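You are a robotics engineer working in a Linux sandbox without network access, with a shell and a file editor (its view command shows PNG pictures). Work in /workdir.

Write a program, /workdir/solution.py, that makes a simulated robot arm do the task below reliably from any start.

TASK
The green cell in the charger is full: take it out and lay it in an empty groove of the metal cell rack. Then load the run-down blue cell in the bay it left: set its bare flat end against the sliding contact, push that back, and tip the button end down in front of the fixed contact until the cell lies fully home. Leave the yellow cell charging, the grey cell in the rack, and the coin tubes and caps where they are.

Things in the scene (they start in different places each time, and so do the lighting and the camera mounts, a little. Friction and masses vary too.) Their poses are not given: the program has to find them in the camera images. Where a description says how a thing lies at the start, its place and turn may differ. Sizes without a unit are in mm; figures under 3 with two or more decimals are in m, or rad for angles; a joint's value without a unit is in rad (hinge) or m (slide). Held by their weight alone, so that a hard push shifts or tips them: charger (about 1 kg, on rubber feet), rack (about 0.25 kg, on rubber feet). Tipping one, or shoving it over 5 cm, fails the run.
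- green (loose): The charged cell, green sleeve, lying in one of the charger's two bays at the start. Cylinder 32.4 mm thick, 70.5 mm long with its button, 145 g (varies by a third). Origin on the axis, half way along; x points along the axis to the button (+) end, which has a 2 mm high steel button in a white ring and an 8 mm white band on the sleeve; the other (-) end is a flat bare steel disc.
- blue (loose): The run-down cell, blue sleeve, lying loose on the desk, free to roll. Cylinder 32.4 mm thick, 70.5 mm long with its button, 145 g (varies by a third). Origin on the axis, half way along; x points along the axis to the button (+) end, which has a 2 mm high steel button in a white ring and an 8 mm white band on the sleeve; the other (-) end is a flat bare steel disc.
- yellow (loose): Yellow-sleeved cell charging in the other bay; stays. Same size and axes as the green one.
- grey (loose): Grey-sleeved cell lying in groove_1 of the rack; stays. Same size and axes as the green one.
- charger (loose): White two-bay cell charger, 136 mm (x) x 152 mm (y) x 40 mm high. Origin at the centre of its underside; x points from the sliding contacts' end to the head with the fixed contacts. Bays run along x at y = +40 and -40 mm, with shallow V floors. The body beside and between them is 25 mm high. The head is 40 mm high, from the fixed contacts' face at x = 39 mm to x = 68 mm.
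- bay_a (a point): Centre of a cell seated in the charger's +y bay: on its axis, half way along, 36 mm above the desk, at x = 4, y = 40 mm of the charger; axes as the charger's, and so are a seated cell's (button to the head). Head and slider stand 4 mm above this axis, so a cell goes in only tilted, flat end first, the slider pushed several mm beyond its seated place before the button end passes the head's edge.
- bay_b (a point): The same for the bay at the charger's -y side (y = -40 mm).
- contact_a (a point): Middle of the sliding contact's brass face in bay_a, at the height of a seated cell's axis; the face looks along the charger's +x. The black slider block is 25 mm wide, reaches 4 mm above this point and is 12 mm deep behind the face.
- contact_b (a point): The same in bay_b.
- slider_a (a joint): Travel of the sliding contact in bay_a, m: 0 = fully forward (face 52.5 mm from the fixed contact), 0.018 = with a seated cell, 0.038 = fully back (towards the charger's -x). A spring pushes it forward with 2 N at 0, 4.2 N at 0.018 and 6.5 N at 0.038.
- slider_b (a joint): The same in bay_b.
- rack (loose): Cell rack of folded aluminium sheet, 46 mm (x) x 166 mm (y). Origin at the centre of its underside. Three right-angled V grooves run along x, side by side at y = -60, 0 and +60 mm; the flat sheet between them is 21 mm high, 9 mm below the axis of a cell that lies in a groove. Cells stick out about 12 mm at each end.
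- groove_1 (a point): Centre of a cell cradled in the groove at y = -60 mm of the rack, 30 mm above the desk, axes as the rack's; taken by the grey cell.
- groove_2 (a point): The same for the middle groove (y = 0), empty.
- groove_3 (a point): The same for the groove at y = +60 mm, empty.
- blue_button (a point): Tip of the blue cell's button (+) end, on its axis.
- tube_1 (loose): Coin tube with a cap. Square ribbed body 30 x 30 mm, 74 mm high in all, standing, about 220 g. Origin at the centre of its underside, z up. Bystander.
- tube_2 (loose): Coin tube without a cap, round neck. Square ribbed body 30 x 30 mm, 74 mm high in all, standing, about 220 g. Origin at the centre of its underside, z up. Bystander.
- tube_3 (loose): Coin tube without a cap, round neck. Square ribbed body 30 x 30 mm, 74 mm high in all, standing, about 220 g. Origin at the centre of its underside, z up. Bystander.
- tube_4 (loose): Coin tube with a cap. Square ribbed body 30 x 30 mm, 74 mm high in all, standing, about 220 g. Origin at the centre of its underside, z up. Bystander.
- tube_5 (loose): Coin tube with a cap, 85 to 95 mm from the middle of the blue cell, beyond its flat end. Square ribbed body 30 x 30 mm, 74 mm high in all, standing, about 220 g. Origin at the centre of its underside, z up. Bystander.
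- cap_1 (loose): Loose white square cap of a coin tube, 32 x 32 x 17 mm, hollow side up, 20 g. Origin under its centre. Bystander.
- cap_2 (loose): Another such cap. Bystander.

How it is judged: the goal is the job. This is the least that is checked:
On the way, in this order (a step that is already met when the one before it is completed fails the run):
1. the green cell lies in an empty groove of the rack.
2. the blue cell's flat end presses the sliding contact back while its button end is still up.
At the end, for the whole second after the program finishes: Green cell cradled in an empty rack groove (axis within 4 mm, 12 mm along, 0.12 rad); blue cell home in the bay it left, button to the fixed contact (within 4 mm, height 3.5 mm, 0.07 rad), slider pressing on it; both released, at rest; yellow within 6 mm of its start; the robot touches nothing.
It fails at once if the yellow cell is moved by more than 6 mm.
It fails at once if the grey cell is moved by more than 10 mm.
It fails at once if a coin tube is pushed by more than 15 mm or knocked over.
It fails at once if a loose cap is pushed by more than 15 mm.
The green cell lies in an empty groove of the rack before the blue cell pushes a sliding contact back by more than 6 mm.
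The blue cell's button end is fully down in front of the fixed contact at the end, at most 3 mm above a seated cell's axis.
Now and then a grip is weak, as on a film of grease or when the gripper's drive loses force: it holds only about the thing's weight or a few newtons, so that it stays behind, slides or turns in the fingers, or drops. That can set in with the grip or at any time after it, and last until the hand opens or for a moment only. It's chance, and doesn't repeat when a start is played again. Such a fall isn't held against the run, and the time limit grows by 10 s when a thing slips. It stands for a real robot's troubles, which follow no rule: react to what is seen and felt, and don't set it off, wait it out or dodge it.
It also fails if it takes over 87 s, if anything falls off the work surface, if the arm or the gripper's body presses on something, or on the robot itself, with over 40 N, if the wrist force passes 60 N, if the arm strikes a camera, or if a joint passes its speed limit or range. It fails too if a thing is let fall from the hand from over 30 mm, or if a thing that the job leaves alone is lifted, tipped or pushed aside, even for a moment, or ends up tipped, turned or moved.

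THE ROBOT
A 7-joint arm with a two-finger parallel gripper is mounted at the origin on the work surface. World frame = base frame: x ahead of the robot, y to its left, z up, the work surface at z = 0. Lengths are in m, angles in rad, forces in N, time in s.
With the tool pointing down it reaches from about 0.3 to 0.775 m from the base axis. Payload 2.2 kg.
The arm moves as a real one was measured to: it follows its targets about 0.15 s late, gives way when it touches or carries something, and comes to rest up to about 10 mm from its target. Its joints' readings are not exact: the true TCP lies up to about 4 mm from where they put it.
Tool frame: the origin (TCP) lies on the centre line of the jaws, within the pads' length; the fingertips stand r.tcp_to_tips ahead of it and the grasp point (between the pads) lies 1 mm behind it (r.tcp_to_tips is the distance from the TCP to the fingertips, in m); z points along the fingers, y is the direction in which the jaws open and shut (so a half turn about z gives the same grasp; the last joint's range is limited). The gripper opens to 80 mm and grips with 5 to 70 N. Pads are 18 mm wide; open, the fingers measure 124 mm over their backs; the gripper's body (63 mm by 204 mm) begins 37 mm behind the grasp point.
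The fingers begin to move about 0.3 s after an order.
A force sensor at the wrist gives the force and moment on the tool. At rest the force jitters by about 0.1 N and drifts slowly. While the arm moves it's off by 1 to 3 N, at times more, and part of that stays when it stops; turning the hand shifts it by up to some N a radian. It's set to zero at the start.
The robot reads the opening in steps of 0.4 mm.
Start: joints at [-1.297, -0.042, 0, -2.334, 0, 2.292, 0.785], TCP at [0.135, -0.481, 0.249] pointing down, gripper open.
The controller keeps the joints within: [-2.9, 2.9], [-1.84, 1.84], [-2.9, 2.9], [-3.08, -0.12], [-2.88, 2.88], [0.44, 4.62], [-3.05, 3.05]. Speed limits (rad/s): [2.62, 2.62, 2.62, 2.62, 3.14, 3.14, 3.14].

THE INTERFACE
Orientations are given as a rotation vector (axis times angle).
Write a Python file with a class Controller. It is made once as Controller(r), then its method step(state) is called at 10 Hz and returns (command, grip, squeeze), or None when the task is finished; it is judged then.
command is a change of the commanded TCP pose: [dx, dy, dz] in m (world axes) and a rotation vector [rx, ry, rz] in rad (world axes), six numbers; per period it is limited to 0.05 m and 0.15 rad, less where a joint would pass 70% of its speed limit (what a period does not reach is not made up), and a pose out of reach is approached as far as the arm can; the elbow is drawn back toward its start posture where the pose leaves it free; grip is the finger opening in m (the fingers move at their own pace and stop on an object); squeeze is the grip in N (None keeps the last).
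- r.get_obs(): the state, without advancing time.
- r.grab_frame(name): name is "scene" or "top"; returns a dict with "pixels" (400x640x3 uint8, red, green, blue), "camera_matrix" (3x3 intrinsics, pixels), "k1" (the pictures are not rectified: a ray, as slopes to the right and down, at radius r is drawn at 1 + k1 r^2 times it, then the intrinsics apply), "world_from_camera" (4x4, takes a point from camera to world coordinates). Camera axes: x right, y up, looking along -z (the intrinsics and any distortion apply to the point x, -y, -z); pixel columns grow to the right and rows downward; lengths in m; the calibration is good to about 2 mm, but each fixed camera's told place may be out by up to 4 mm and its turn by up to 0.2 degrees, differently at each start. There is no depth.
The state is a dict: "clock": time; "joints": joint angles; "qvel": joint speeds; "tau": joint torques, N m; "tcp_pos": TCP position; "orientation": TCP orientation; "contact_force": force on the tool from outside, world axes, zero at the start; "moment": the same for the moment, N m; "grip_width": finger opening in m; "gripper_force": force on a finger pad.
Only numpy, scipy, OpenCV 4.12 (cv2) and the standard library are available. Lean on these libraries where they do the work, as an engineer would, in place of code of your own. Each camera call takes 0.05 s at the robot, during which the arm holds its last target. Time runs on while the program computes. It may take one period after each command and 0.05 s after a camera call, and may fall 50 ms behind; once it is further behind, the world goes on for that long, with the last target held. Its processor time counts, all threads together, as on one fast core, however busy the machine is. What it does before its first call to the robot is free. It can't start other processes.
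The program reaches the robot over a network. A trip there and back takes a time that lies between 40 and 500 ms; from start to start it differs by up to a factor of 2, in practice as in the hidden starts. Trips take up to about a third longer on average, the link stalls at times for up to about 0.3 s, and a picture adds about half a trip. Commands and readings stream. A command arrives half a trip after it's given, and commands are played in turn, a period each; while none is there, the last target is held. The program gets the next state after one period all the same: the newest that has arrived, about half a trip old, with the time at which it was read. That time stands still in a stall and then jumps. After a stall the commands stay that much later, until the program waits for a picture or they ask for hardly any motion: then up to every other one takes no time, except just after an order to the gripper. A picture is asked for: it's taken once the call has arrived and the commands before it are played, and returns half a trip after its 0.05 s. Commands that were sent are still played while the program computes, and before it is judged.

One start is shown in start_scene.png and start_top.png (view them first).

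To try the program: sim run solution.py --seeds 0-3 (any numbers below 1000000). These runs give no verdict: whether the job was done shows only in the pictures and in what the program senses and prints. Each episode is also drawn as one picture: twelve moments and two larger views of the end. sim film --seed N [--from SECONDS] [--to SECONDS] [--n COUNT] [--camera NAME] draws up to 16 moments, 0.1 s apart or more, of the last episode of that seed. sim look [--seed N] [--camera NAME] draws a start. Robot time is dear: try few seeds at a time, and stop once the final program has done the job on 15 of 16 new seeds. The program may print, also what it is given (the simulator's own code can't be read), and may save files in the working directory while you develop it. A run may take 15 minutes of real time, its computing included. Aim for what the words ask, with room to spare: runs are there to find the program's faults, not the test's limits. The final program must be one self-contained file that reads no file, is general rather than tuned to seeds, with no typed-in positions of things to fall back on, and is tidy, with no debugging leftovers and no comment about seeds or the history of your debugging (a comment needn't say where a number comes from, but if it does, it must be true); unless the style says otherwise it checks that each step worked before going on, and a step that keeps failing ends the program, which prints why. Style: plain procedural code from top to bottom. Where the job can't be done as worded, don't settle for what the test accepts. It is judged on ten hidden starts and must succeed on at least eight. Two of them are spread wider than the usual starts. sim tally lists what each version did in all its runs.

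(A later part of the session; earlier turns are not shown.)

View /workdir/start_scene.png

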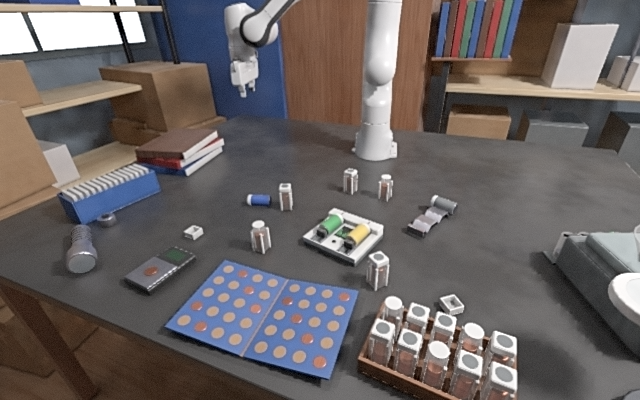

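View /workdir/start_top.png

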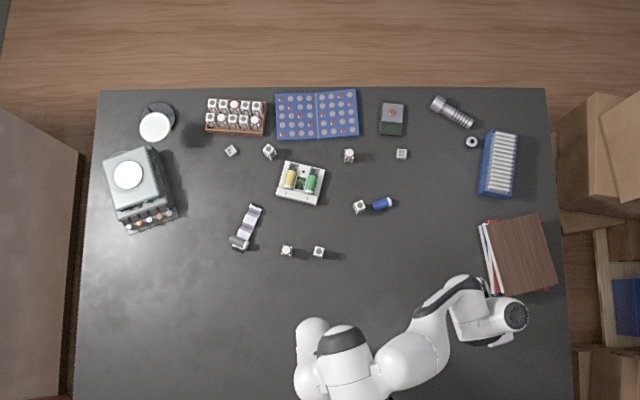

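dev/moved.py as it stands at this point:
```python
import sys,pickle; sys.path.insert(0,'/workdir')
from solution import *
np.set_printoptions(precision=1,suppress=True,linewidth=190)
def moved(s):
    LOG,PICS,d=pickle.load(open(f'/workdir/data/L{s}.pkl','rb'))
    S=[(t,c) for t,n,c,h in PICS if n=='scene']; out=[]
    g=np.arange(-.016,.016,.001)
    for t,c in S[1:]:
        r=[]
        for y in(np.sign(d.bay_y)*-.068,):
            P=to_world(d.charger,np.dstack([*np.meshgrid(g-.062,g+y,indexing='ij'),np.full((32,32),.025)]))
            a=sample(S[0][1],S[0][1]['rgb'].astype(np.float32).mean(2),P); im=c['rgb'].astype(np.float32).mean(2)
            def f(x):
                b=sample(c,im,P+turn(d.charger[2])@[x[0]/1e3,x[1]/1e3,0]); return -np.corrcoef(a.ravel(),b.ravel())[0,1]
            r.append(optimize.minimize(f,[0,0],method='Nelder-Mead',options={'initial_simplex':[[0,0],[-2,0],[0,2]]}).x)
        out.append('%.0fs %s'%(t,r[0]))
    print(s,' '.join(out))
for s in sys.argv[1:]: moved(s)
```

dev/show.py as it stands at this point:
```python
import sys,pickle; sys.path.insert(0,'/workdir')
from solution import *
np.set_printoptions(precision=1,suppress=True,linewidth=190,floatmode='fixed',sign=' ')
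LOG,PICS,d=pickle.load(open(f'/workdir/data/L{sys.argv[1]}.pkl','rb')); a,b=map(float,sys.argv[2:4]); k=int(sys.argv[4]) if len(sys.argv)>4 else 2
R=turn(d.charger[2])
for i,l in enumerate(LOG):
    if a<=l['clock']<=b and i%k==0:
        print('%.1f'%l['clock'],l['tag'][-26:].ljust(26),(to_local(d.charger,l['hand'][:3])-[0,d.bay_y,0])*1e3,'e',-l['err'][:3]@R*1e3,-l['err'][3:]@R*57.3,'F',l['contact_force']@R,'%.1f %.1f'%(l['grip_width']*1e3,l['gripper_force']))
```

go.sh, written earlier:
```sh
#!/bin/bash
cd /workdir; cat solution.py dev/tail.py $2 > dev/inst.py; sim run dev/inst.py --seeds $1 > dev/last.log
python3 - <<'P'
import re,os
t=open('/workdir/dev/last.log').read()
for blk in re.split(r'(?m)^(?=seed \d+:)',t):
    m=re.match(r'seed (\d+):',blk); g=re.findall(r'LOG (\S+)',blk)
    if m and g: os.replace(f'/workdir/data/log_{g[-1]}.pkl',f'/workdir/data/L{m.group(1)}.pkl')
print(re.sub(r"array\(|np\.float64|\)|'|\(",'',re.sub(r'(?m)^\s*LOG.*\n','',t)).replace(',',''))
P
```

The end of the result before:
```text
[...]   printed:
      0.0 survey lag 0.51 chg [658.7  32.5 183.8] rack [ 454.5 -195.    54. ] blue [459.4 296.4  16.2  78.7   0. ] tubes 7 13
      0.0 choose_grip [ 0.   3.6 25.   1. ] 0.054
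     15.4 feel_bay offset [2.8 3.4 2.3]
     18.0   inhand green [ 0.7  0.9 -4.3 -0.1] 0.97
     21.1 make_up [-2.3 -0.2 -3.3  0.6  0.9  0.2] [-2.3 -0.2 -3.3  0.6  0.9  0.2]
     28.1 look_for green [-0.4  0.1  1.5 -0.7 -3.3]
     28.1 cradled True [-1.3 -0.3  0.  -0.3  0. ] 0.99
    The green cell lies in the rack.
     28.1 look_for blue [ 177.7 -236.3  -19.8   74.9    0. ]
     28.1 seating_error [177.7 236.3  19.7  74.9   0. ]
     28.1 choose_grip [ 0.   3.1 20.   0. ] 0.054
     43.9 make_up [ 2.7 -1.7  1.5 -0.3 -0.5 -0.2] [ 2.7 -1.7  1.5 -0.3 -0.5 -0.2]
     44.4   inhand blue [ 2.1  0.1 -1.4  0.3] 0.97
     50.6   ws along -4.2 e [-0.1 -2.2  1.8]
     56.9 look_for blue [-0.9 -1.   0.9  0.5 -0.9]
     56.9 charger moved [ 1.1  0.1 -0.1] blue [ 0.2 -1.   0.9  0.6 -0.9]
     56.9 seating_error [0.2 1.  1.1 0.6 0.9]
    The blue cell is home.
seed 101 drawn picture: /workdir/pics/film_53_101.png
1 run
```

```bash
cd /workdir && cp data/log_6627_326.pkl data/L901.pkl && python3 dev/moved.py 901,101,100,102,103,104,105,106; python3 dev/show.py 901 46 55 2;  python3 dev/show.py 101 46 55 2
```

```text
46.2 t/settle/come_to_rest/wait [ 26.7   0.2  81.2] e [ 0.5  1.1  0.9] [ 1.6  1.4  1.1] F [-1.5  0.8 -2.8] 31.8 45.0
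46.4 insert/settle/come_to_rest [ 26.7   0.2  81.2] e [-0.2  0.5  0.5] [ 1.2  0.6  1.1] F [-1.4  1.2 -2.0] 31.8 45.0
46.6 carry_blue/insert/move     [ 26.7   0.2  77.5] e [-0.2  0.1  4.2] [ 1.0  0.5  1.0] F [-1.1  1.1 -1.8] 31.8 45.0
46.8 carry_blue/insert/move     [ 26.7   0.2  70.2] e [-0.1 -0.1 11.3] [ 0.9  0.4  0.9] F [-1.0  0.9 -1.7] 31.8 45.0
47.0 carry_blue/insert/move     [ 26.7   0.2  62.9] e [  0.7   1.1  16.1] [ 0.5  0.1  0.2] F [-1.8  1.2 -1.8] 31.8 45.0
47.2 carry_blue/insert/move     [ 26.7   0.2  59.2] e [  1.5   1.7  12.6] [ 0.8 -0.1  0.3] F [-1.0  1.6 -2.9] 31.8 45.0
47.4 e/insert/come_to_rest/wait [ 26.7   0.2  59.2] e [ 1.4  1.6  4.3] [ 1.3 -0.1  0.4] F [-1.8  0.7 -1.7] 31.8 45.0
47.6 e/insert/come_to_rest/wait [ 26.7   0.2  59.2] e [ 0.9  2.0  0.2] [ 1.4 -0.1  0.4] F [-1.2  0.6 -2.3] 31.8 45.0
47.8 y_blue/insert/come_to_rest [ 26.7   0.2  59.2] e [ 0.2  1.9  0.2] [ 1.5  0.0  0.2] F [-1.7  0.9 -2.2] 31.8 45.0
48.0 carry_blue/insert/touch    [ 23.9   0.1  59.2] e [ 2.8  1.9  0.2] [ 1.5  0.0  0.1] F [-1.3  0.8 -2.0] 31.8 45.0
48.2 carry_blue/insert/touch    [ 21.2   0.1  59.2] e [ 5.6  1.8  0.1] [ 1.5  0.0 -0.0] F [-0.9  1.1 -1.9] 31.8 45.0
48.4 carry_blue/insert/touch    [ 18.5   0.0  59.2] e [ 6.3  0.1  0.9] [ 0.4  0.1  0.0] F [-1.3  1.1 -1.8] 31.8 45.0
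48.6 carry_blue/insert/touch    [ 15.8   0.0  59.2] e [ 6.6  0.2  0.8] [ 0.2  0.1  0.1] F [-0.8  0.8 -2.4] 31.8 45.0
48.8 carry_blue/insert/touch    [13.0 -0.0 59.2] e [ 6.3  0.3  0.6] [ 0.1  0.1  0.1] F [-1.3  1.1 -2.3] 31.8 45.0
49.0 carry_blue/insert/touch    [10.3 -0.1 59.2] e [ 6.4  0.7  0.7] [ 0.0  0.1  0.1] F [-1.5  0.7 -1.7] 31.8 45.0
49.2 carry_blue/insert/touch    [ 7.6 -0.1 59.2] e [ 6.4  1.0  0.7] [ 0.0  0.1  0.1] F [-1.0  1.1 -2.0] 31.8 45.0
49.4 carry_blue/insert/touch    [ 4.9 -0.1 59.2] e [ 7.9  1.0  0.8] [ 0.0 -0.1  0.1] F [ 0.1  1.2 -1.4] 31.8 45.0
49.6 rt/work_spring/work_spring [ 2.6 -0.2 58.6] e [ 8.9  1.0  1.7] [ 0.1 -0.3  0.1] F [ 1.5  1.4 -1.1] 31.8 45.0
49.8 rt/work_spring/work_spring [-1.9 -0.2 57.5] e [ 11.1   1.1   2.8] [ 0.2 -0.4  0.2] F [ 1.9  1.2 -1.1] 31.8 45.0
50.0 rt/work_spring/work_spring [-6.4 -0.3 56.4] e [ 10.3   1.1   3.6] [ 0.2  0.1  0.2] F [ 2.1  0.7  0.9] 31.8 45.0
50.2 rt/work_spring/work_spring [-8.7 -0.3 55.8] e [ 8.2  1.1  4.0] [ 0.2  0.2  0.2] F [ 2.3  0.8  1.3] 31.8 45.0
50.4 e/insert/come_to_rest/wait [-8.7 -0.3 55.8] e [ 3.6  1.2  3.1] [ 0.3  0.2  0.2] F [ 3.7  1.4  1.1] 31.8 45.0
50.6 e/insert/come_to_rest/wait [-8.7 -0.3 55.8] e [ 0.5  1.3  2.1] [ 0.4  0.2  0.3] F [ 3.6  0.9  2.6] 31.8 45.0
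50.8 y_blue/insert/come_to_rest [-8.7 -0.3 55.8] e [-0.2  1.3  1.8] [ 0.4  0.1  0.3] F [ 3.7  0.9  2.0] 31.8 45.0
51.0 rt/work_spring/work_spring [-7.8 -0.3 54.6] e [-1.1  1.3  3.0] [ 0.4 -2.6  0.3] F [ 3.7  0.9  2.0] 31.8 45.0
51.2 rt/work_spring/work_spring [-6.2 -0.3 52.1] e [-2.8  1.3  5.6] [ 0.5 -8.0  0.2] F [ 3.6  0.9  2.5] 31.8 45.0
51.4 rt/work_spring/work_spring [-4.7 -0.3 49.5] e [-6.1  1.2  5.3] [  0.8 -11.8   0.3] F [ 3.6  0.6  2.9] 31.8 45.0
51.6 rt/work_spring/work_spring [-3.5 -0.3 46.8] e [-7.8  0.5  3.8] [  1.0 -12.5   0.4] F [ 4.8  0.7  2.6] 31.8 45.0
51.8 rt/work_spring/work_spring [-2.6 -0.2 44.0] e [-6.8  0.0  4.2] [  1.0 -12.5   0.1] F [ 4.9  0.9  2.8] 31.8 45.0
52.0 rt/work_spring/work_spring [-2.0 -0.2 41.6] e [-5.3 -0.1  4.2] [  0.8 -11.5  -0.1] F [ 4.2 -0.2  3.6] 31.8 45.0
52.2 e/insert/come_to_rest/wait [-1.9 -0.2 41.1] e [-3.5 -0.2  2.2] [ 0.6 -7.0 -0.3] F [ 4.1  0.5  2.5] 31.8 45.0
52.4 e/insert/come_to_rest/wait [-1.9 -0.2 41.1] e [-1.8 -0.2  0.1] [ 0.5 -2.0 -0.5] F [ 3.3  0.0  1.1] 31.8 45.0
52.6 e/insert/come_to_rest/wait [-1.9 -0.2 41.1] e [-0.4 -0.2 -0.6] [ 0.4 -0.2 -0.5] F [ 2.5  0.4 -0.6] 31.8 45.0
52.8 rt/work_spring/work_spring [-1.4 -0.2 40.9] e [-0.8  0.0 -0.4] [ 0.4 -0.2 -0.5] F [ 2.2  1.1 -1.1] 31.8 45.0
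53.0 rt/work_spring/work_spring [ 0.4 -0.2 40.3] e [-2.7  0.2  0.3] [ 0.5 -0.2 -0.5] F [ 2.3  0.9 -0.9] 31.8 45.0
53.2 carry_blue/insert/touch    [ 0.8 -0.2 38.9] e [-3.1  0.2  1.6] [ 0.5 -0.2 -0.5] F [ 2.2  0.6 -0.7] 31.8 45.0
53.4 carry_blue/insert/touch    [ 0.8 -0.2 36.6] e [-2.8  0.1  3.8] [ 0.4 -0.0 -0.5] F [ 0.4  0.8 -0.9] 31.8 45.0
53.6 carry_blue/insert/touch    [ 0.8 -0.2 34.3] e [-2.8  0.1  6.1] [ 0.4  0.0 -0.5] F [ 0.1  1.0 -0.8] 31.8 45.0
53.8 carry_blue/insert/touch    [ 0.8 -0.2 33.1] e [-2.8  0.1  7.1] [ 0.4  0.0 -0.5] F [ 2.4  0.8  2.3] 31.8 45.0
54.0 blue/insert/open_hand/wait [ 0.8 -0.2 40.2] e [-2.8  0.1 -0.0] [ 0.4  0.1 -0.5] F [ 3.8  0.4  4.8] 31.8 45.0
54.2 blue/insert/open_hand/wait [ 0.8 -0.2 40.2] e [-2.8  0.1 -0.1] [ 0.4  0.1 -0.5] F [ 4.5  0.4  5.6] 31.8 45.0
54.4 blue/insert/open_hand/wait [ 0.8 -0.2 40.2] e [-2.8  0.1  0.2] [ 0.4  0.1 -0.5] F [ 0.1  0.3 -1.1] 31.8 45.0
54.6 blue/insert/open_hand/wait [ 0.8 -0.2 40.2] e [-1.9  0.2 -0.4] [ 0.4 -0.1 -0.5] F [-1.3  0.7  0.6] 39.3 0.0
54.8 tand_back/travel/rise/move [ 0.8 -0.2 50.9] e [ -0.4   0.3 -12.3] [ 0.4 -0.2 -0.5] F [-1.4  0.8  0.5] 43.8 0.0
55.0 tand_back/travel/rise/move [ 0.8 -0.2 76.1] e [ -0.6   0.3 -36.9] [ 0.4 -0.2 -0.5] F [-1.5  0.6  0.6] 43.8 0.0
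46.0 t/settle/come_to_rest/wait [ 23.2   0.0  81.2] e [ 1.0 -1.2  3.9] [-0.1  4.3  0.2] F [-1.4  1.1 -1.8] 31.8 45.0
46.2 t/settle/come_to_rest/wait [ 23.2   0.0  81.2] e [ 1.4 -2.3 -1.2] [-0.6  0.9  0.2] F [-1.6  1.3 -1.9] 31.8 45.0
46.4 insert/settle/come_to_rest [ 23.2   0.0  81.2] e [ 0.7 -2.9 -1.5] [-0.9  0.2  0.2] F [-1.2  1.1 -1.8] 31.8 45.0
46.6 carry_blue/insert/move     [ 23.2   0.0  77.5] e [ 0.6 -3.2  2.3] [-1.0  0.1  0.1] F [-1.1  0.9 -1.9] 31.8 45.0
46.8 carry_blue/insert/move     [ 23.2   0.0  70.2] e [ 0.6 -3.1  9.4] [-1.0  0.1  0.1] F [-0.5  1.1 -2.5] 31.8 45.0
47.0 carry_blue/insert/move     [ 23.2   0.0  62.9] e [ 0.3 -1.8 16.0] [-0.1  0.1  0.3] F [-1.5  1.2 -1.8] 31.8 45.0
47.2 carry_blue/insert/move     [ 23.2   0.0  59.2] e [ 1.5 -1.9 13.5] [ 0.3 -0.1  0.5] F [-1.1  1.3 -2.7] 31.8 45.0
47.4 e/insert/come_to_rest/wait [ 23.2   0.0  59.2] e [ 1.5 -0.9  5.1] [ 0.5 -0.1  0.5] F [-0.7  1.3 -1.9] 31.8 45.0
47.6 e/insert/come_to_rest/wait [ 23.2   0.0  59.2] e [ 1.0 -0.8  0.4] [ 0.6 -0.1  0.5] F [-1.0  1.2 -2.1] 31.8 45.0
47.8 y_blue/insert/come_to_rest [ 23.2   0.0  59.2] e [ 0.3 -0.7  0.3] [ 0.7 -0.0  0.5] F [-1.3  1.0 -2.2] 31.8 45.0
48.0 carry_blue/insert/touch    [ 20.5   0.0  59.2] e [ 2.9 -0.7  0.4] [ 0.8 -0.0  0.4] F [-1.2  0.9 -1.9] 31.8 45.0
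48.2 carry_blue/insert/touch    [ 17.8   0.0  59.2] e [ 5.6 -1.0  0.4] [ 0.7 -0.0  0.2] F [-0.9  1.0 -2.4] 31.8 45.0
48.4 carry_blue/insert/touch    [ 15.0   0.0  59.2] e [ 6.4 -3.5  1.0] [-0.3  0.1  0.1] F [-1.3  1.1 -1.5] 31.8 45.0
48.6 carry_blue/insert/touch    [ 12.3   0.0  59.2] e [ 6.6 -3.7  0.9] [-0.5  0.1  0.1] F [-0.9  0.7 -2.2] 31.8 45.0
48.8 carry_blue/insert/touch    [  9.6   0.0  59.2] e [ 6.6 -3.3  0.8] [-0.5  0.1  0.1] F [-1.2  1.1 -2.1] 31.8 45.0
49.0 carry_blue/insert/touch    [ 6.9 -0.0 59.2] e [ 6.6 -3.0  0.9] [-0.5  0.1  0.2] F [-1.1  0.9 -1.7] 31.8 45.0
49.2 rt/work_spring/work_spring [ 4.6 -0.0 59.1] e [ 7.3 -2.8  1.1] [-0.6 -0.1  0.2] F [ 0.9  1.0 -1.4] 31.8 45.0
49.4 rt/work_spring/work_spring [ 0.4 -0.0 58.5] e [10.5 -2.7  2.0] [-0.6 -0.4  0.2] F [ 0.9  1.1 -0.8] 31.8 45.0
49.6 rt/work_spring/work_spring [-4.8 -0.0 57.8] e [11.9 -2.7  2.6] [-0.5 -0.2  0.2] F [ 1.8  0.9 -0.2] 31.8 45.0
49.8 rt/work_spring/work_spring [-9.1 -0.0 57.2] e [11.0 -2.6  2.9] [-0.4  0.2  0.2] F [ 2.2  0.3  0.5] 31.8 45.0
50.0 e/insert/come_to_rest/wait [-9.9 -0.0 57.1] e [ 6.8 -2.6  2.9] [-0.3  0.2  0.3] F [ 2.1  0.4  1.2] 31.8 45.0
50.2 e/insert/come_to_rest/wait [-9.9 -0.0 57.1] e [ 2.0 -2.4  2.4] [-0.2  0.2  0.3] F [ 4.1  0.6  2.1] 31.8 45.0
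50.4 e/insert/come_to_rest/wait [-9.9 -0.0 57.1] e [ 0.1 -2.3  1.8] [-0.2  0.1  0.3] F [ 3.9  0.8  2.3] 31.8 45.0
50.6 rt/work_spring/work_spring [-9.6 -0.0 56.7] e [-0.4 -2.2  2.3] [-0.2 -0.8  0.3] F [ 3.7  0.6  2.0] 31.8 45.0
50.8 rt/work_spring/work_spring [-8.0 -0.0 54.5] e [-1.9 -2.2  4.5] [-0.1 -5.3  0.4] F [ 3.7  0.8  2.3] 31.8 45.0
51.0 rt/work_spring/work_spring [-6.4 -0.0 51.7] e [-4.3 -2.3  6.7] [ -0.1 -10.3   0.4] F [ 4.1  1.6  3.4] 31.8 45.0
51.2 rt/work_spring/work_spring [-5.0 -0.0 48.7] e [-7.6 -2.2  4.0] [  0.2 -12.3   0.5] F [ 5.0  1.4  4.1] 31.8 45.0
51.4 rt/work_spring/work_spring [-3.9 -0.0 45.7] e [-7.4 -1.5  4.6] [  0.3 -12.6   0.6] F [ 5.2  0.9  3.1] 31.8 45.0
51.6 rt/work_spring/work_spring [-3.1 -0.0 42.7] e [-6.0 -1.1  4.9] [  0.3 -12.3   0.5] F [ 4.1  2.1  2.9] 31.8 45.0
51.8 rt/work_spring/work_spring [-2.8 -0.0 41.1] e [-4.4 -0.9  3.7] [ 0.2 -9.5  0.3] F [ 4.9  1.9  2.4] 31.8 45.0
52.0 e/insert/come_to_rest/wait [-2.8 -0.0 41.1] e [-2.7 -0.7  1.0] [ 0.1 -4.3  0.2] F [ 3.4  1.0  2.3] 31.8 45.0
52.2 e/insert/come_to_rest/wait [-2.8 -0.0 41.1] e [-0.6 -0.7 -0.5] [-0.0 -0.8  0.1] F [ 3.3  2.5 -0.0] 31.8 45.0
52.4 y_blue/insert/come_to_rest [-2.8 -0.0 41.1] e [-0.3 -0.7 -0.6] [-0.0 -0.2  0.1] F [ 3.0  2.5 -0.6] 31.8 45.0
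52.6 rt/work_spring/work_spring [-1.4 -0.0 40.6] e [-1.7 -0.7 -0.1] [-0.0 -0.2  0.1] F [ 2.9  2.2 -0.5] 31.8 45.0
52.8 rt/work_spring/work_spring [-0.0 -0.0 40.1] e [-3.0 -0.7  0.4] [-0.0 -0.2  0.1] F [ 3.1  2.4 -0.5] 31.8 45.0
53.0 carry_blue/insert/touch    [-0.0 -0.0 37.8] e [-2.8 -0.7  2.7] [-0.0 -0.2  0.1] F [ 3.0  2.4  0.3] 31.8 45.0
53.2 carry_blue/insert/touch    [-0.0 -0.0 35.4] e [-1.9 -0.7  4.9] [-0.1 -0.1  0.1] F [ 2.5  2.1  1.1] 31.8 45.0
53.4 carry_blue/insert/touch    [-0.0 -0.0 33.1] e [-1.9 -0.7  7.2] [-0.1 -0.1  0.1] F [ 2.6  2.2  0.9] 31.8 45.0
53.6 carry_blue/insert/give_way [-0.0 -0.0 40.2] e [-1.8 -0.7  0.0] [-0.1 -0.1  0.1] F [ 3.7  2.6  3.6] 31.8 45.0
53.8 blue/insert/open_hand/wait [-0.0 -0.0 40.2] e [-1.9 -0.7 -0.1] [-0.1 -0.1  0.1] F [ 4.4  3.0  5.6] 31.8 45.0
54.0 blue/insert/open_hand/wait [-0.0 -0.0 40.2] e [-1.9 -0.7  0.2] [-0.1 -0.0  0.1] F [ 2.3  2.1 -0.1] 31.8 45.0
54.2 blue/insert/open_hand/wait [-0.0 -0.0 40.2] e [-1.2 -0.6  0.0] [-0.1 -0.1  0.1] F [ 1.8  2.4  1.1] 32.1 8.1
54.4 tand_back/travel/rise/move [-0.0 -0.0 43.8] e [-0.3 -2.3 -4.2] [-0.0 -0.2  0.3] F [-0.9  1.0  0.8] 43.5 0.0
54.6 tand_back/travel/rise/move [-0.0 -0.0 61.7] e [ -0.2  -2.5 -22.3] [-0.0 -0.2  0.3] F [-1.5  0.9  0.7] 43.8 0.0
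54.8 tand_back/travel/rise/move [-0.0 -0.0 94.1] e [ -0.7  -2.6 -53.2] [-0.0 -0.1  0.3] F [-1.4  1.5  0.2] 43.8 0.0
Traceback (most recent call last):
  File "/workdir/dev/moved.py", line 18, in <module>
    for s in sys.argv[1:]: moved(s)
                           ~~~~~^^^
  File "/workdir/dev/moved.py", line 5, in moved
    LOG,PICS,d=pickle.load(open(f'/workdir/data/L{s}.pkl','rb'))
                           ~~~~^^^^^^^^^^^^^^^^^^^^^^^^^^^^^^^^
FileNotFoundError: [Errno 2] No such file or directory: '/workdir/data/L901,101,100,102,103,104,105,106.pkl'
```

```bash
cd /workdir && python3 dev/moved.py 901 101 100 102 103 104 105 106
```

```text
901 18s [-1.8  0.2] 30s [-1.1  0.4] 30s [-1.1  0.4] 44s [-1.4  0.2] 57s [-2.5  1.1]
101 18s [-1.7  0.2] 28s [-0.9  0.3] 28s [-1.   0.3] 44s [-1.4  0.2] 57s [-0.9  0.3]
100 16s [-0.9  0.4] 24s [-0.9 -0.1] 24s [-0.8 -0.1] 36s [-0.8  0.5] 49s [-0.8 -0.1]
102 16s [-1.9  0.4] 24s [ 0. -0.] 24s [ 0. -0.] 35s [-1.5  0.2] 47s [-0.2 -0. ]
103 15s [-0.7 -0. ] 23s [-0.5 -0. ] 23s [-0.5 -0. ] 37s [-0.8 -0. ] 50s [-0.4 -0. ]
104 15s [-0.  -0.3] 22s [-0.1 -0.1] 22s [-0.  0.] 36s [ 0.  -0.2] 48s [-1.2 -0.5]
105 18s [-0.1  0.2] 19s [-0.1  0.2] 27s [-0.8  0.3] 36s [-0.1  0.2] 36s [-0.1  0.2] 37s [-0.1  0.2] 48s [-0.8  0.1] 60s [-0.1  0.1]
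106 18s [-0.3 -0.4] 27s [-0.2 -0.3] 27s [-0.2 -0.3] 38s [-0.3 -0.4] 51s [-0.1 -0.4]
```

```bash
cd /workdir && md5sum solution.py && dev/go.sh 107-110 | grep -v 'inhand\|look_for' ; python3 dev/moved.py 107 108 109 110 | awk '{print $1,$(NF-2),$(NF-1),$NF}'
```

```text
ccdfe3071d8734c2da84f09d610bb43e  solution.py
seed 107: ran 50.73 s 1.24 s of it while the program computed
  peaks forces smoothed over 0.04 s; joint_speed as a share of its limit: {wrist_N: 14.76 joint_speed: 0.61}
  printed:
      0.0 survey lag 0.51 chg [ 571.6  -62.  -169.6] rack [ 559.1 -326.1  215.8] blue [588.1 250.   16.2 124.8  -0. ] tubes 7 15
      0.0 choose_grip [0.  1.5 0.  1. ] 0.054
     14.2 feel_bay offset [ 5.  -0.8  1.9]
     24.5 cradled True [-0.7 -2.2  0.   0.5  0. ] 0.99
    The green cell lies in the rack.
     24.5 seating_error [ 76.9 343.6  20.   65.9   0. ]
     24.5 choose_grip [ 0.   1.9 10.   0. ] 0.054
     35.4 make_up [ 0.6 -0.3  2.1 -0.5 -0.5 -0.1] [ 0.6 -0.3  2.1 -0.5 -0.5 -0.1]
     42.2   ws along -3.9 e [-0.1  0.5  0.8]
     48.5 charger moved [ 0.1  0.1 -0.3] blue [-1.  -0.5  0.5  0.9 -0. ]
     48.5 seating_error [1.  0.5 0.3 0.9 0. ]
    The blue cell is home.
seed 108: ran 48.2 s 1.26 s of it while the program computed
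  peaks forces smoothed over 0.04 s; joint_speed as a share of its limit: {wrist_N: 13.03 joint_speed: 0.31}
  printed:
      0.0 survey lag 0.49 chg [ 559.5    2.2 -187.1] rack [393.9 237.6  75.2] blue [ 477.  -289.3   16.2  138.3   -0. ] tubes 7 12
      0.0 choose_grip [0.  1.5 0.  1. ] 0.054
     12.1 feel_bay offset [-3.2 -0.2  1.6]
     22.6 cradled True [-2.8  0.7  0.  -1.1  0. ] 0.98
    The green cell lies in the rack.
     22.6 seating_error [ 41.9 259.6  19.3  34.4   0. ]
     22.6 choose_grip [ 0.   1.9 10.   1. ] 0.054
     39.9   ws along 1.0 e [0.3 0.5 0.6]
     46.0 charger moved [-0.2  0.5 -0.1] blue [-0.7  0.5  0.4  0.7 -1.5]
     46.0 seating_error [0.7 0.5 0.7 0.7 1.5]
    The blue cell is home.
seed 109: ran 49.7 s 1.19 s of it while the program computed
  peaks forces smoothed over 0.04 s; joint_speed as a share of its limit: {wrist_N: 14.74 joint_speed: 0.57}
  printed:
      0.0 survey lag 0.47 chg [472.3 -82.1 171.9] rack [ 397.1 -327.4  341.2] blue [573.8 270.3  16.2  29.7   0. ] tubes 7 12
      0.0 choose_grip [0.  1.5 0.  1. ] 0.054
     12.2 feel_bay offset [-0.7 -0.2  1.1]
     22.3 cradled True [ 1.   0.8  0.  -1.9  0. ] 0.99
    The green cell lies in the rack.
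     22.3 seating_error [ 54.6 323.1  20.4  38.2   0. ]
     22.3 choose_grip [ 0.   1.9 10.   0. ] 0.054
     34.8 make_up [-0.3 -0.4  1.8 -0.7 -0.6  0.1] [-0.3 -0.4  1.8 -0.7 -0.6  0.1]
     41.3   ws along -5.5 e [-1.4  0.4  0.7]
     47.6 charger moved [ 1.4 -0.4 -0.3] blue [-1.1 -0.4  0.6 -0.1 -0.2]
     47.6 seating_error [1.1 0.4 0.1 0.1 0.2]
    The blue cell is home.
seed 110: ran 52.93 s 2.83 s of it while the program computed
  peaks forces smoothed over 0.04 s; joint_speed as a share of its limit: {wrist_N: 12.95 joint_speed: 0.32}
  printed:
      0.0 survey lag 0.51 chg [577.9  18.2 180.6] rack [ 518.6 -302.7   73.5] blue [483.5 393.3  16.2 158.6  -0. ] tubes 7 13
      0.0 choose_grip [0.  1.5 0.  1. ] 0.054
     11.8 feel_bay offset [-13.3   3.2   1.8]
    The green cell has shifted in the fingers.
     23.0 cradled False [13.3 -0.5  0.  -1.1  0. ] 0.99
    The green cell does not lie in a groove yet.
     23.0 choose_grip [-4.5  1.5  0.   1. ] 0.044
    Attempt 2: the hand came down on something.
     32.1 cradled False [13.3 -0.8  0.  -1.7  0. ] 0.99
    The green cell does not lie in a groove yet.
     32.1 choose_grip [13.5  1.5  0.   1. ] 0.054
    Attempt 3: the hand came down on something.
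     41.6 cradled False [13.4 -0.8  0.  -1.1  0. ] 0.99
    The green cell does not lie in a groove yet.
     41.6 choose_grip [0.  1.5 0.  1. ] 0.054
    Attempt 4: the hand came down on something.
     50.7 cradled False [12.6 -0.1  0.  -2.   0. ] 0.99
    The green cell does not lie in a groove yet.
    Stopped: the green cell could not be laid in the rack.
seed 107 drawn picture: /workdir/pics/film_57_107.png
seed 108 drawn picture: /workdir/pics/film_57_108.png
seed 109 drawn picture: /workdir/pics/film_57_109.png
seed 110 drawn picture: /workdir/pics/film_57_110.png
4 run

107 48s [-0. 0.]
108 46s [0. 0.]
109 48s [-0.8 0.3]
110 [-0.2 0. ]
```

```bash
cd /workdir && python3 dev/show.py 110 7.4 11 1; python3 dev/show.py 110 24 31 3
```

View /workdir/pics/film_57_110.png

```text
7.5 feel_bay/move              [ 17.0   0.0  42.0] e [-4.0  0.2 20.6] [-0.7 -0.1  0.3] F [-0.3 -2.0 -0.6] 54.1 0.0
7.6 feel_bay/come_to_rest/wait [ 17.0   0.0  42.0] e [-2.5  0.5 17.3] [-0.4 -0.1  0.4] F [-0.3 -1.5  0.4] 54.1 0.0
7.7 feel_bay/come_to_rest/wait [ 17.0   0.0  42.0] e [-0.4  0.4 11.3] [-0.2 -0.1  0.5] F [-0.1 -2.0  0.5] 54.1 0.0
7.8 feel_bay/come_to_rest/wait [ 17.0   0.0  42.0] e [ 0.7  0.3  4.6] [-0.1  0.0  0.6] F [ 1.9 -1.2  9.0] 54.1 6.2
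7.8 feel_bay/come_to_rest/wait [ 17.0   0.0  42.0] e [-0.4  0.2  2.9] [-0.1  0.4  0.6] F [-2.5 -2.6  2.0] 54.1 1.2
8.0 feel_bay/come_to_rest/wait [ 17.0   0.0  42.0] e [-0.7  0.4  2.2] [-0.0  0.6  0.6] F [-2.0 -2.7  1.4] 54.1 0.8
8.1 feel_bay/come_to_rest      [ 17.0   0.0  42.0] e [-0.7  0.3  2.1] [ 0.0  0.6  0.6] F [-1.8 -2.3  1.5] 54.1 0.7
8.2 feel_bay/touch             [ 17.9   0.0  42.0] e [-1.6  0.3  2.1] [ 0.0  0.6  0.6] F [-1.7 -2.4  1.4] 54.1 0.7
8.3 feel_bay/touch             [ 18.8   0.0  42.0] e [-2.5  0.4  2.0] [ 0.0  0.5  0.5] F [-1.5 -2.2  0.7] 54.1 0.6
8.4 feel_bay/touch             [ 19.7   0.0  42.0] e [-3.3  0.4  2.0] [ 0.1  0.5  0.4] F [-1.4 -2.1  0.8] 54.1 0.6
8.5 feel_bay/touch             [ 20.6   0.0  42.0] e [-4.2  0.4  1.9] [ 0.1  0.5  0.3] F [-1.2 -2.2  0.9] 54.1 0.6
8.6 feel_bay/touch             [ 21.5   0.0  42.0] e [-5.1  0.4  1.9] [ 0.1  0.5  0.3] F [-1.2 -1.9  1.2] 54.1 0.6
8.7 feel_bay/touch             [ 22.3   0.0  42.0] e [-5.9  0.4  1.8] [ 0.1  0.5  0.2] F [-1.6 -2.0  1.4] 54.1 0.8
8.8 feel_bay/touch             [ 23.2   0.0  42.0] e [-6.7  0.4  1.8] [ 0.1  0.5  0.2] F [-1.9 -1.8  1.8] 54.1 0.9
8.8 feel_bay/touch             [ 24.1   0.0  42.0] e [-7.5  0.4  1.7] [ 0.1  0.6  0.1] F [-2.4 -1.6  1.7] 54.1 1.2
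9.0 feel_bay/move              [21.9 -0.0 41.5] e [ 8.1  0.4  2.2] [ 0.1  0.7  0.0] F [-3.1 -2.1  1.3] 54.1 1.6
9.1 feel_bay/move              [17.4 -0.0 40.5] e [ 12.7   0.5   3.3] [ 0.1  0.8 -0.0] F [-4.3 -1.6  1.1] 54.1 1.9
9.2 feel_bay/move              [10.7 -0.0 39.0] e [ 19.5   0.5   4.8] [ 0.1  0.9 -0.1] F [-4.3 -2.0  0.9] 54.1 2.1
9.2 feel_bay/move              [ 6.2 -0.0 38.0] e [ 23.8   0.5   5.9] [ 0.1  1.0 -0.1] F [-2.5 -2.0  0.2] 54.1 1.3
9.4 feel_bay/move              [ 4.0 -0.0 37.5] e [ 22.7   0.7   7.2] [ 0.1  0.7  0.2] F [ 1.0 -1.3  0.6] 54.1 0.0
9.5 y/settle/come_to_rest/wait [ 4.0 -0.0 37.5] e [ 16.2   1.0   7.3] [ 0.0  0.5  0.4] F [-0.9 -2.1  0.1] 54.1 0.0
9.6 y/settle/come_to_rest/wait [ 4.0 -0.0 37.5] e [ 9.9  1.2  5.7] [-0.0  0.4  0.5] F [-1.0 -1.7 -0.2] 54.1 0.0
9.7 y/settle/come_to_rest/wait [ 4.0 -0.0 37.5] e [ 4.8  1.2  3.2] [-0.1  0.4  0.5] F [-0.3 -1.8  0.3] 54.1 0.0
9.8 y/settle/come_to_rest/wait [ 4.0 -0.0 37.5] e [ 1.5  1.2  1.1] [-0.1  0.3  0.6] F [-0.5 -1.9 -0.2] 54.1 0.0
9.9 y/settle/come_to_rest/wait [ 4.0 -0.0 37.5] e [ 0.2  1.1  0.1] [-0.2  0.2  0.6] F [-0.6 -1.4 -0.1] 54.1 0.0
10.0 el_bay/settle/come_to_rest [ 4.0 -0.0 37.5] e [-0.1  1.1  0.1] [-0.2  0.2  0.6] F [-0.5 -1.8  0.1] 54.1 0.0
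10.1 feel_bay                   [ 4.0 -0.0 37.5] e [-0.2  1.0  0.2] [-0.3  0.2  0.6] F [-0.3 -2.0  0.1] 54.1 0.0
10.2 feel_bay                   [ 4.0 -0.0 37.5] e [-0.2  1.0  0.2] [-0.3  0.2  0.6] F [-0.1 -1.7 -0.2] 54.1 0.0
10.3 feel_bay                   [ 4.0 -0.0 37.5] e [-0.2  1.1  0.2] [-0.3  0.2  0.6] F [-0.1 -1.9 -0.2] 54.1 0.0
10.3 feel_bay                   [ 4.0 -0.0 37.5] e [-0.1  1.3  0.2] [-0.3  0.2  0.6] F [ 0.0 -2.0  0.1] 54.1 0.0
10.5 feel_bay                   [ 4.0 -0.0 37.5] e [-0.0  2.6  0.1] [-0.0  0.1  0.6] F [-0.0 -1.6 -0.3] 54.1 0.0
10.6 feel_bay                   [ 4.0 -0.0 37.5] e [-0.1  2.9  0.1] [ 0.1  0.0  0.6] F [-0.0 -1.9 -0.1] 53.3 0.0
10.6 feel_bay                   [ 4.0 -0.0 37.5] e [-0.1  2.7  0.1] [ 0.2  0.0  0.6] F [ 0.2 -1.9  0.0] 52.5 0.0
10.8 feel_bay                   [ 4.0 -0.0 37.5] e [-0.1  2.4  0.1] [ 0.2  0.0  0.6] F [-0.1 -1.7 -0.1] 49.1 0.0
10.9 feel_bay                   [ 4.0 -0.0 37.5] e [-0.1  2.6  0.1] [ 0.3  0.0  0.6] F [-0.0 -1.7  0.4] 47.2 0.0
11.0 feel_bay                   [ 4.0 -0.0 37.5] e [-0.1  2.8  0.1] [ 0.3  0.0  0.6] F [-0.3 -1.7 -0.1] 45.4 0.0
24.2 reach_for/travel/move      [ 200.2  115.3  165.0] e [ 22.4 -23.0   5.4] [ 1.0 -0.5  4.2] F [-0.1  0.2 -0.0] 43.8 0.0
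24.5 reach_for/travel/move      [ 157.5  184.2  152.5] e [ 56.5 -80.8  17.7] [ 1.1 -0.0 11.9] F [ 1.1 -1.3  0.3] 43.8 0.0
24.8 reach_for/travel/move      [ 124.7  277.5  138.3] e [  56.2 -126.0   26.7] [  1.3   0.4  16.0] F [ 3.6 -0.9  1.7] 43.8 0.0
25.1 reach_for/travel/move      [ 115.4  332.3  130.8] e [ 26.2 -91.6  19.5] [  1.6   0.7  11.6] F [ 1.1  2.2  1.0] 43.8 0.0
25.4 reach_for/move             [ 114.8  338.6  115.2] e [  6.0 -15.5  15.9] [ 1.8  0.5  4.2] F [ 0.6  1.6 -0.7] 43.8 0.0
25.7 reach_for/move             [ 114.8  338.6   66.0] e [  2.0   3.2  59.0] [ 0.5 -0.1  1.4] F [ 2.5  0.0 -0.5] 43.8 0.0
26.0 r/settle/come_to_rest/wait [ 114.8  338.6   51.2] e [ 3.9 -1.4 36.2] [-0.1 -0.7  1.1] F [ 0.7  1.3  1.1] 43.8 0.0
26.3 r/settle/come_to_rest/wait [ 114.8  338.6   51.2] e [ 4.2 -1.1 -3.6] [ 0.1 -0.6  0.9] F [ 2.0  0.7 -0.6] 43.8 0.0
26.6 reach_for/move             [ 114.8  338.6   50.3] e [ 1.0  0.4 -1.7] [ 0.1 -0.2  0.8] F [ 1.1  0.0  0.1] 43.8 0.0
26.9 reach_for/move             [ 114.8  338.6   42.5] e [ 0.9  0.2  6.0] [-0.1 -0.1  0.8] F [ 0.9  0.5 -0.1] 43.8 0.0
27.2 reach_for/move             [ 114.8  338.6   33.8] e [ 1.6 -0.5 12.7] [-0.2 -0.3  0.5] F [ 0.8 -0.0 -0.8] 43.8 0.0
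27.5 reach_for/move             [ 114.8  338.6   25.0] e [ 1.8 -0.9 11.5] [-0.3 -0.3  0.5] F [ 1.2  0.3  0.2] 43.8 0.0
27.6 reach_for/move             [ 114.8  338.6   19.2] e [ 1.7 -0.8 15.1] [-0.3 -0.3  0.4] F [ 1.1  0.3 -0.2] 43.8 0.0
28.1 each_for/come_to_rest/wait [ 114.8  338.6   19.2] e [ 1.4 -0.7 10.3] [-0.5 -0.2  0.3] F [ 5.1 -2.2  9.0] 43.8 4.6
28.4 reach_for/come_to_rest     [ 114.8  338.6   19.2] e [ 1.4 -0.7 10.2] [-0.6 -0.1  0.3] F [ 5.5 -2.2 11.7] 43.8 5.9
28.7 tand_back/travel/rise/move [ 114.8  338.6   41.4] e [  1.4  -0.8 -11.9] [-0.6 -0.1  0.2] F [ 6.0 -2.0 11.8] 43.8 5.9
29.0 tand_back/travel/rise/move [ 114.8  338.6   93.1] e [  1.4  -0.7 -63.5] [-0.7 -0.0  0.2] F [ 4.5 -1.5  8.2] 43.8 4.0
29.3 tand_back/travel/rise/move [ 114.8  338.6  126.3] e [ -1.7   0.8 -84.4] [-0.5  0.3  0.1] F [ 1.2  0.6 -1.5] 43.8 0.0
29.6 stand_back/travel/move     [ 117.0  319.9  132.5] e [ -8.4  20.9 -33.6] [-0.6  0.4 -1.6] F [ 1.2  1.1  2.2] 43.8 0.0
29.9 stand_back/travel/move     [ 132.4  248.6  142.5] e [-19.6  89.2 -13.0] [-0.9  0.2 -7.9] F [ 1.0  0.4  1.2] 43.8 0.0
30.2 stand_back/travel/move     [ 173.2  155.0  157.5] e [-57.6 161.7 -28.8] [ -1.3  -0.5 -15.7] F [ 0.4  0.4  0.2] 43.8 0.0
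30.5 stand_back/travel/move     [ 210.0  103.2  167.5] e [-82.5 131.8 -29.9] [ -1.5  -1.2 -14.6] F [-1.3  0.3  0.3] 43.8 0.0
30.8 stand_back/wait            [ 220.2   91.7  170.0] e [-47.6  49.5 -15.9] [-0.5 -1.8 -6.4] F [-0.8 -2.7  0.2] 43.8 0.0
```

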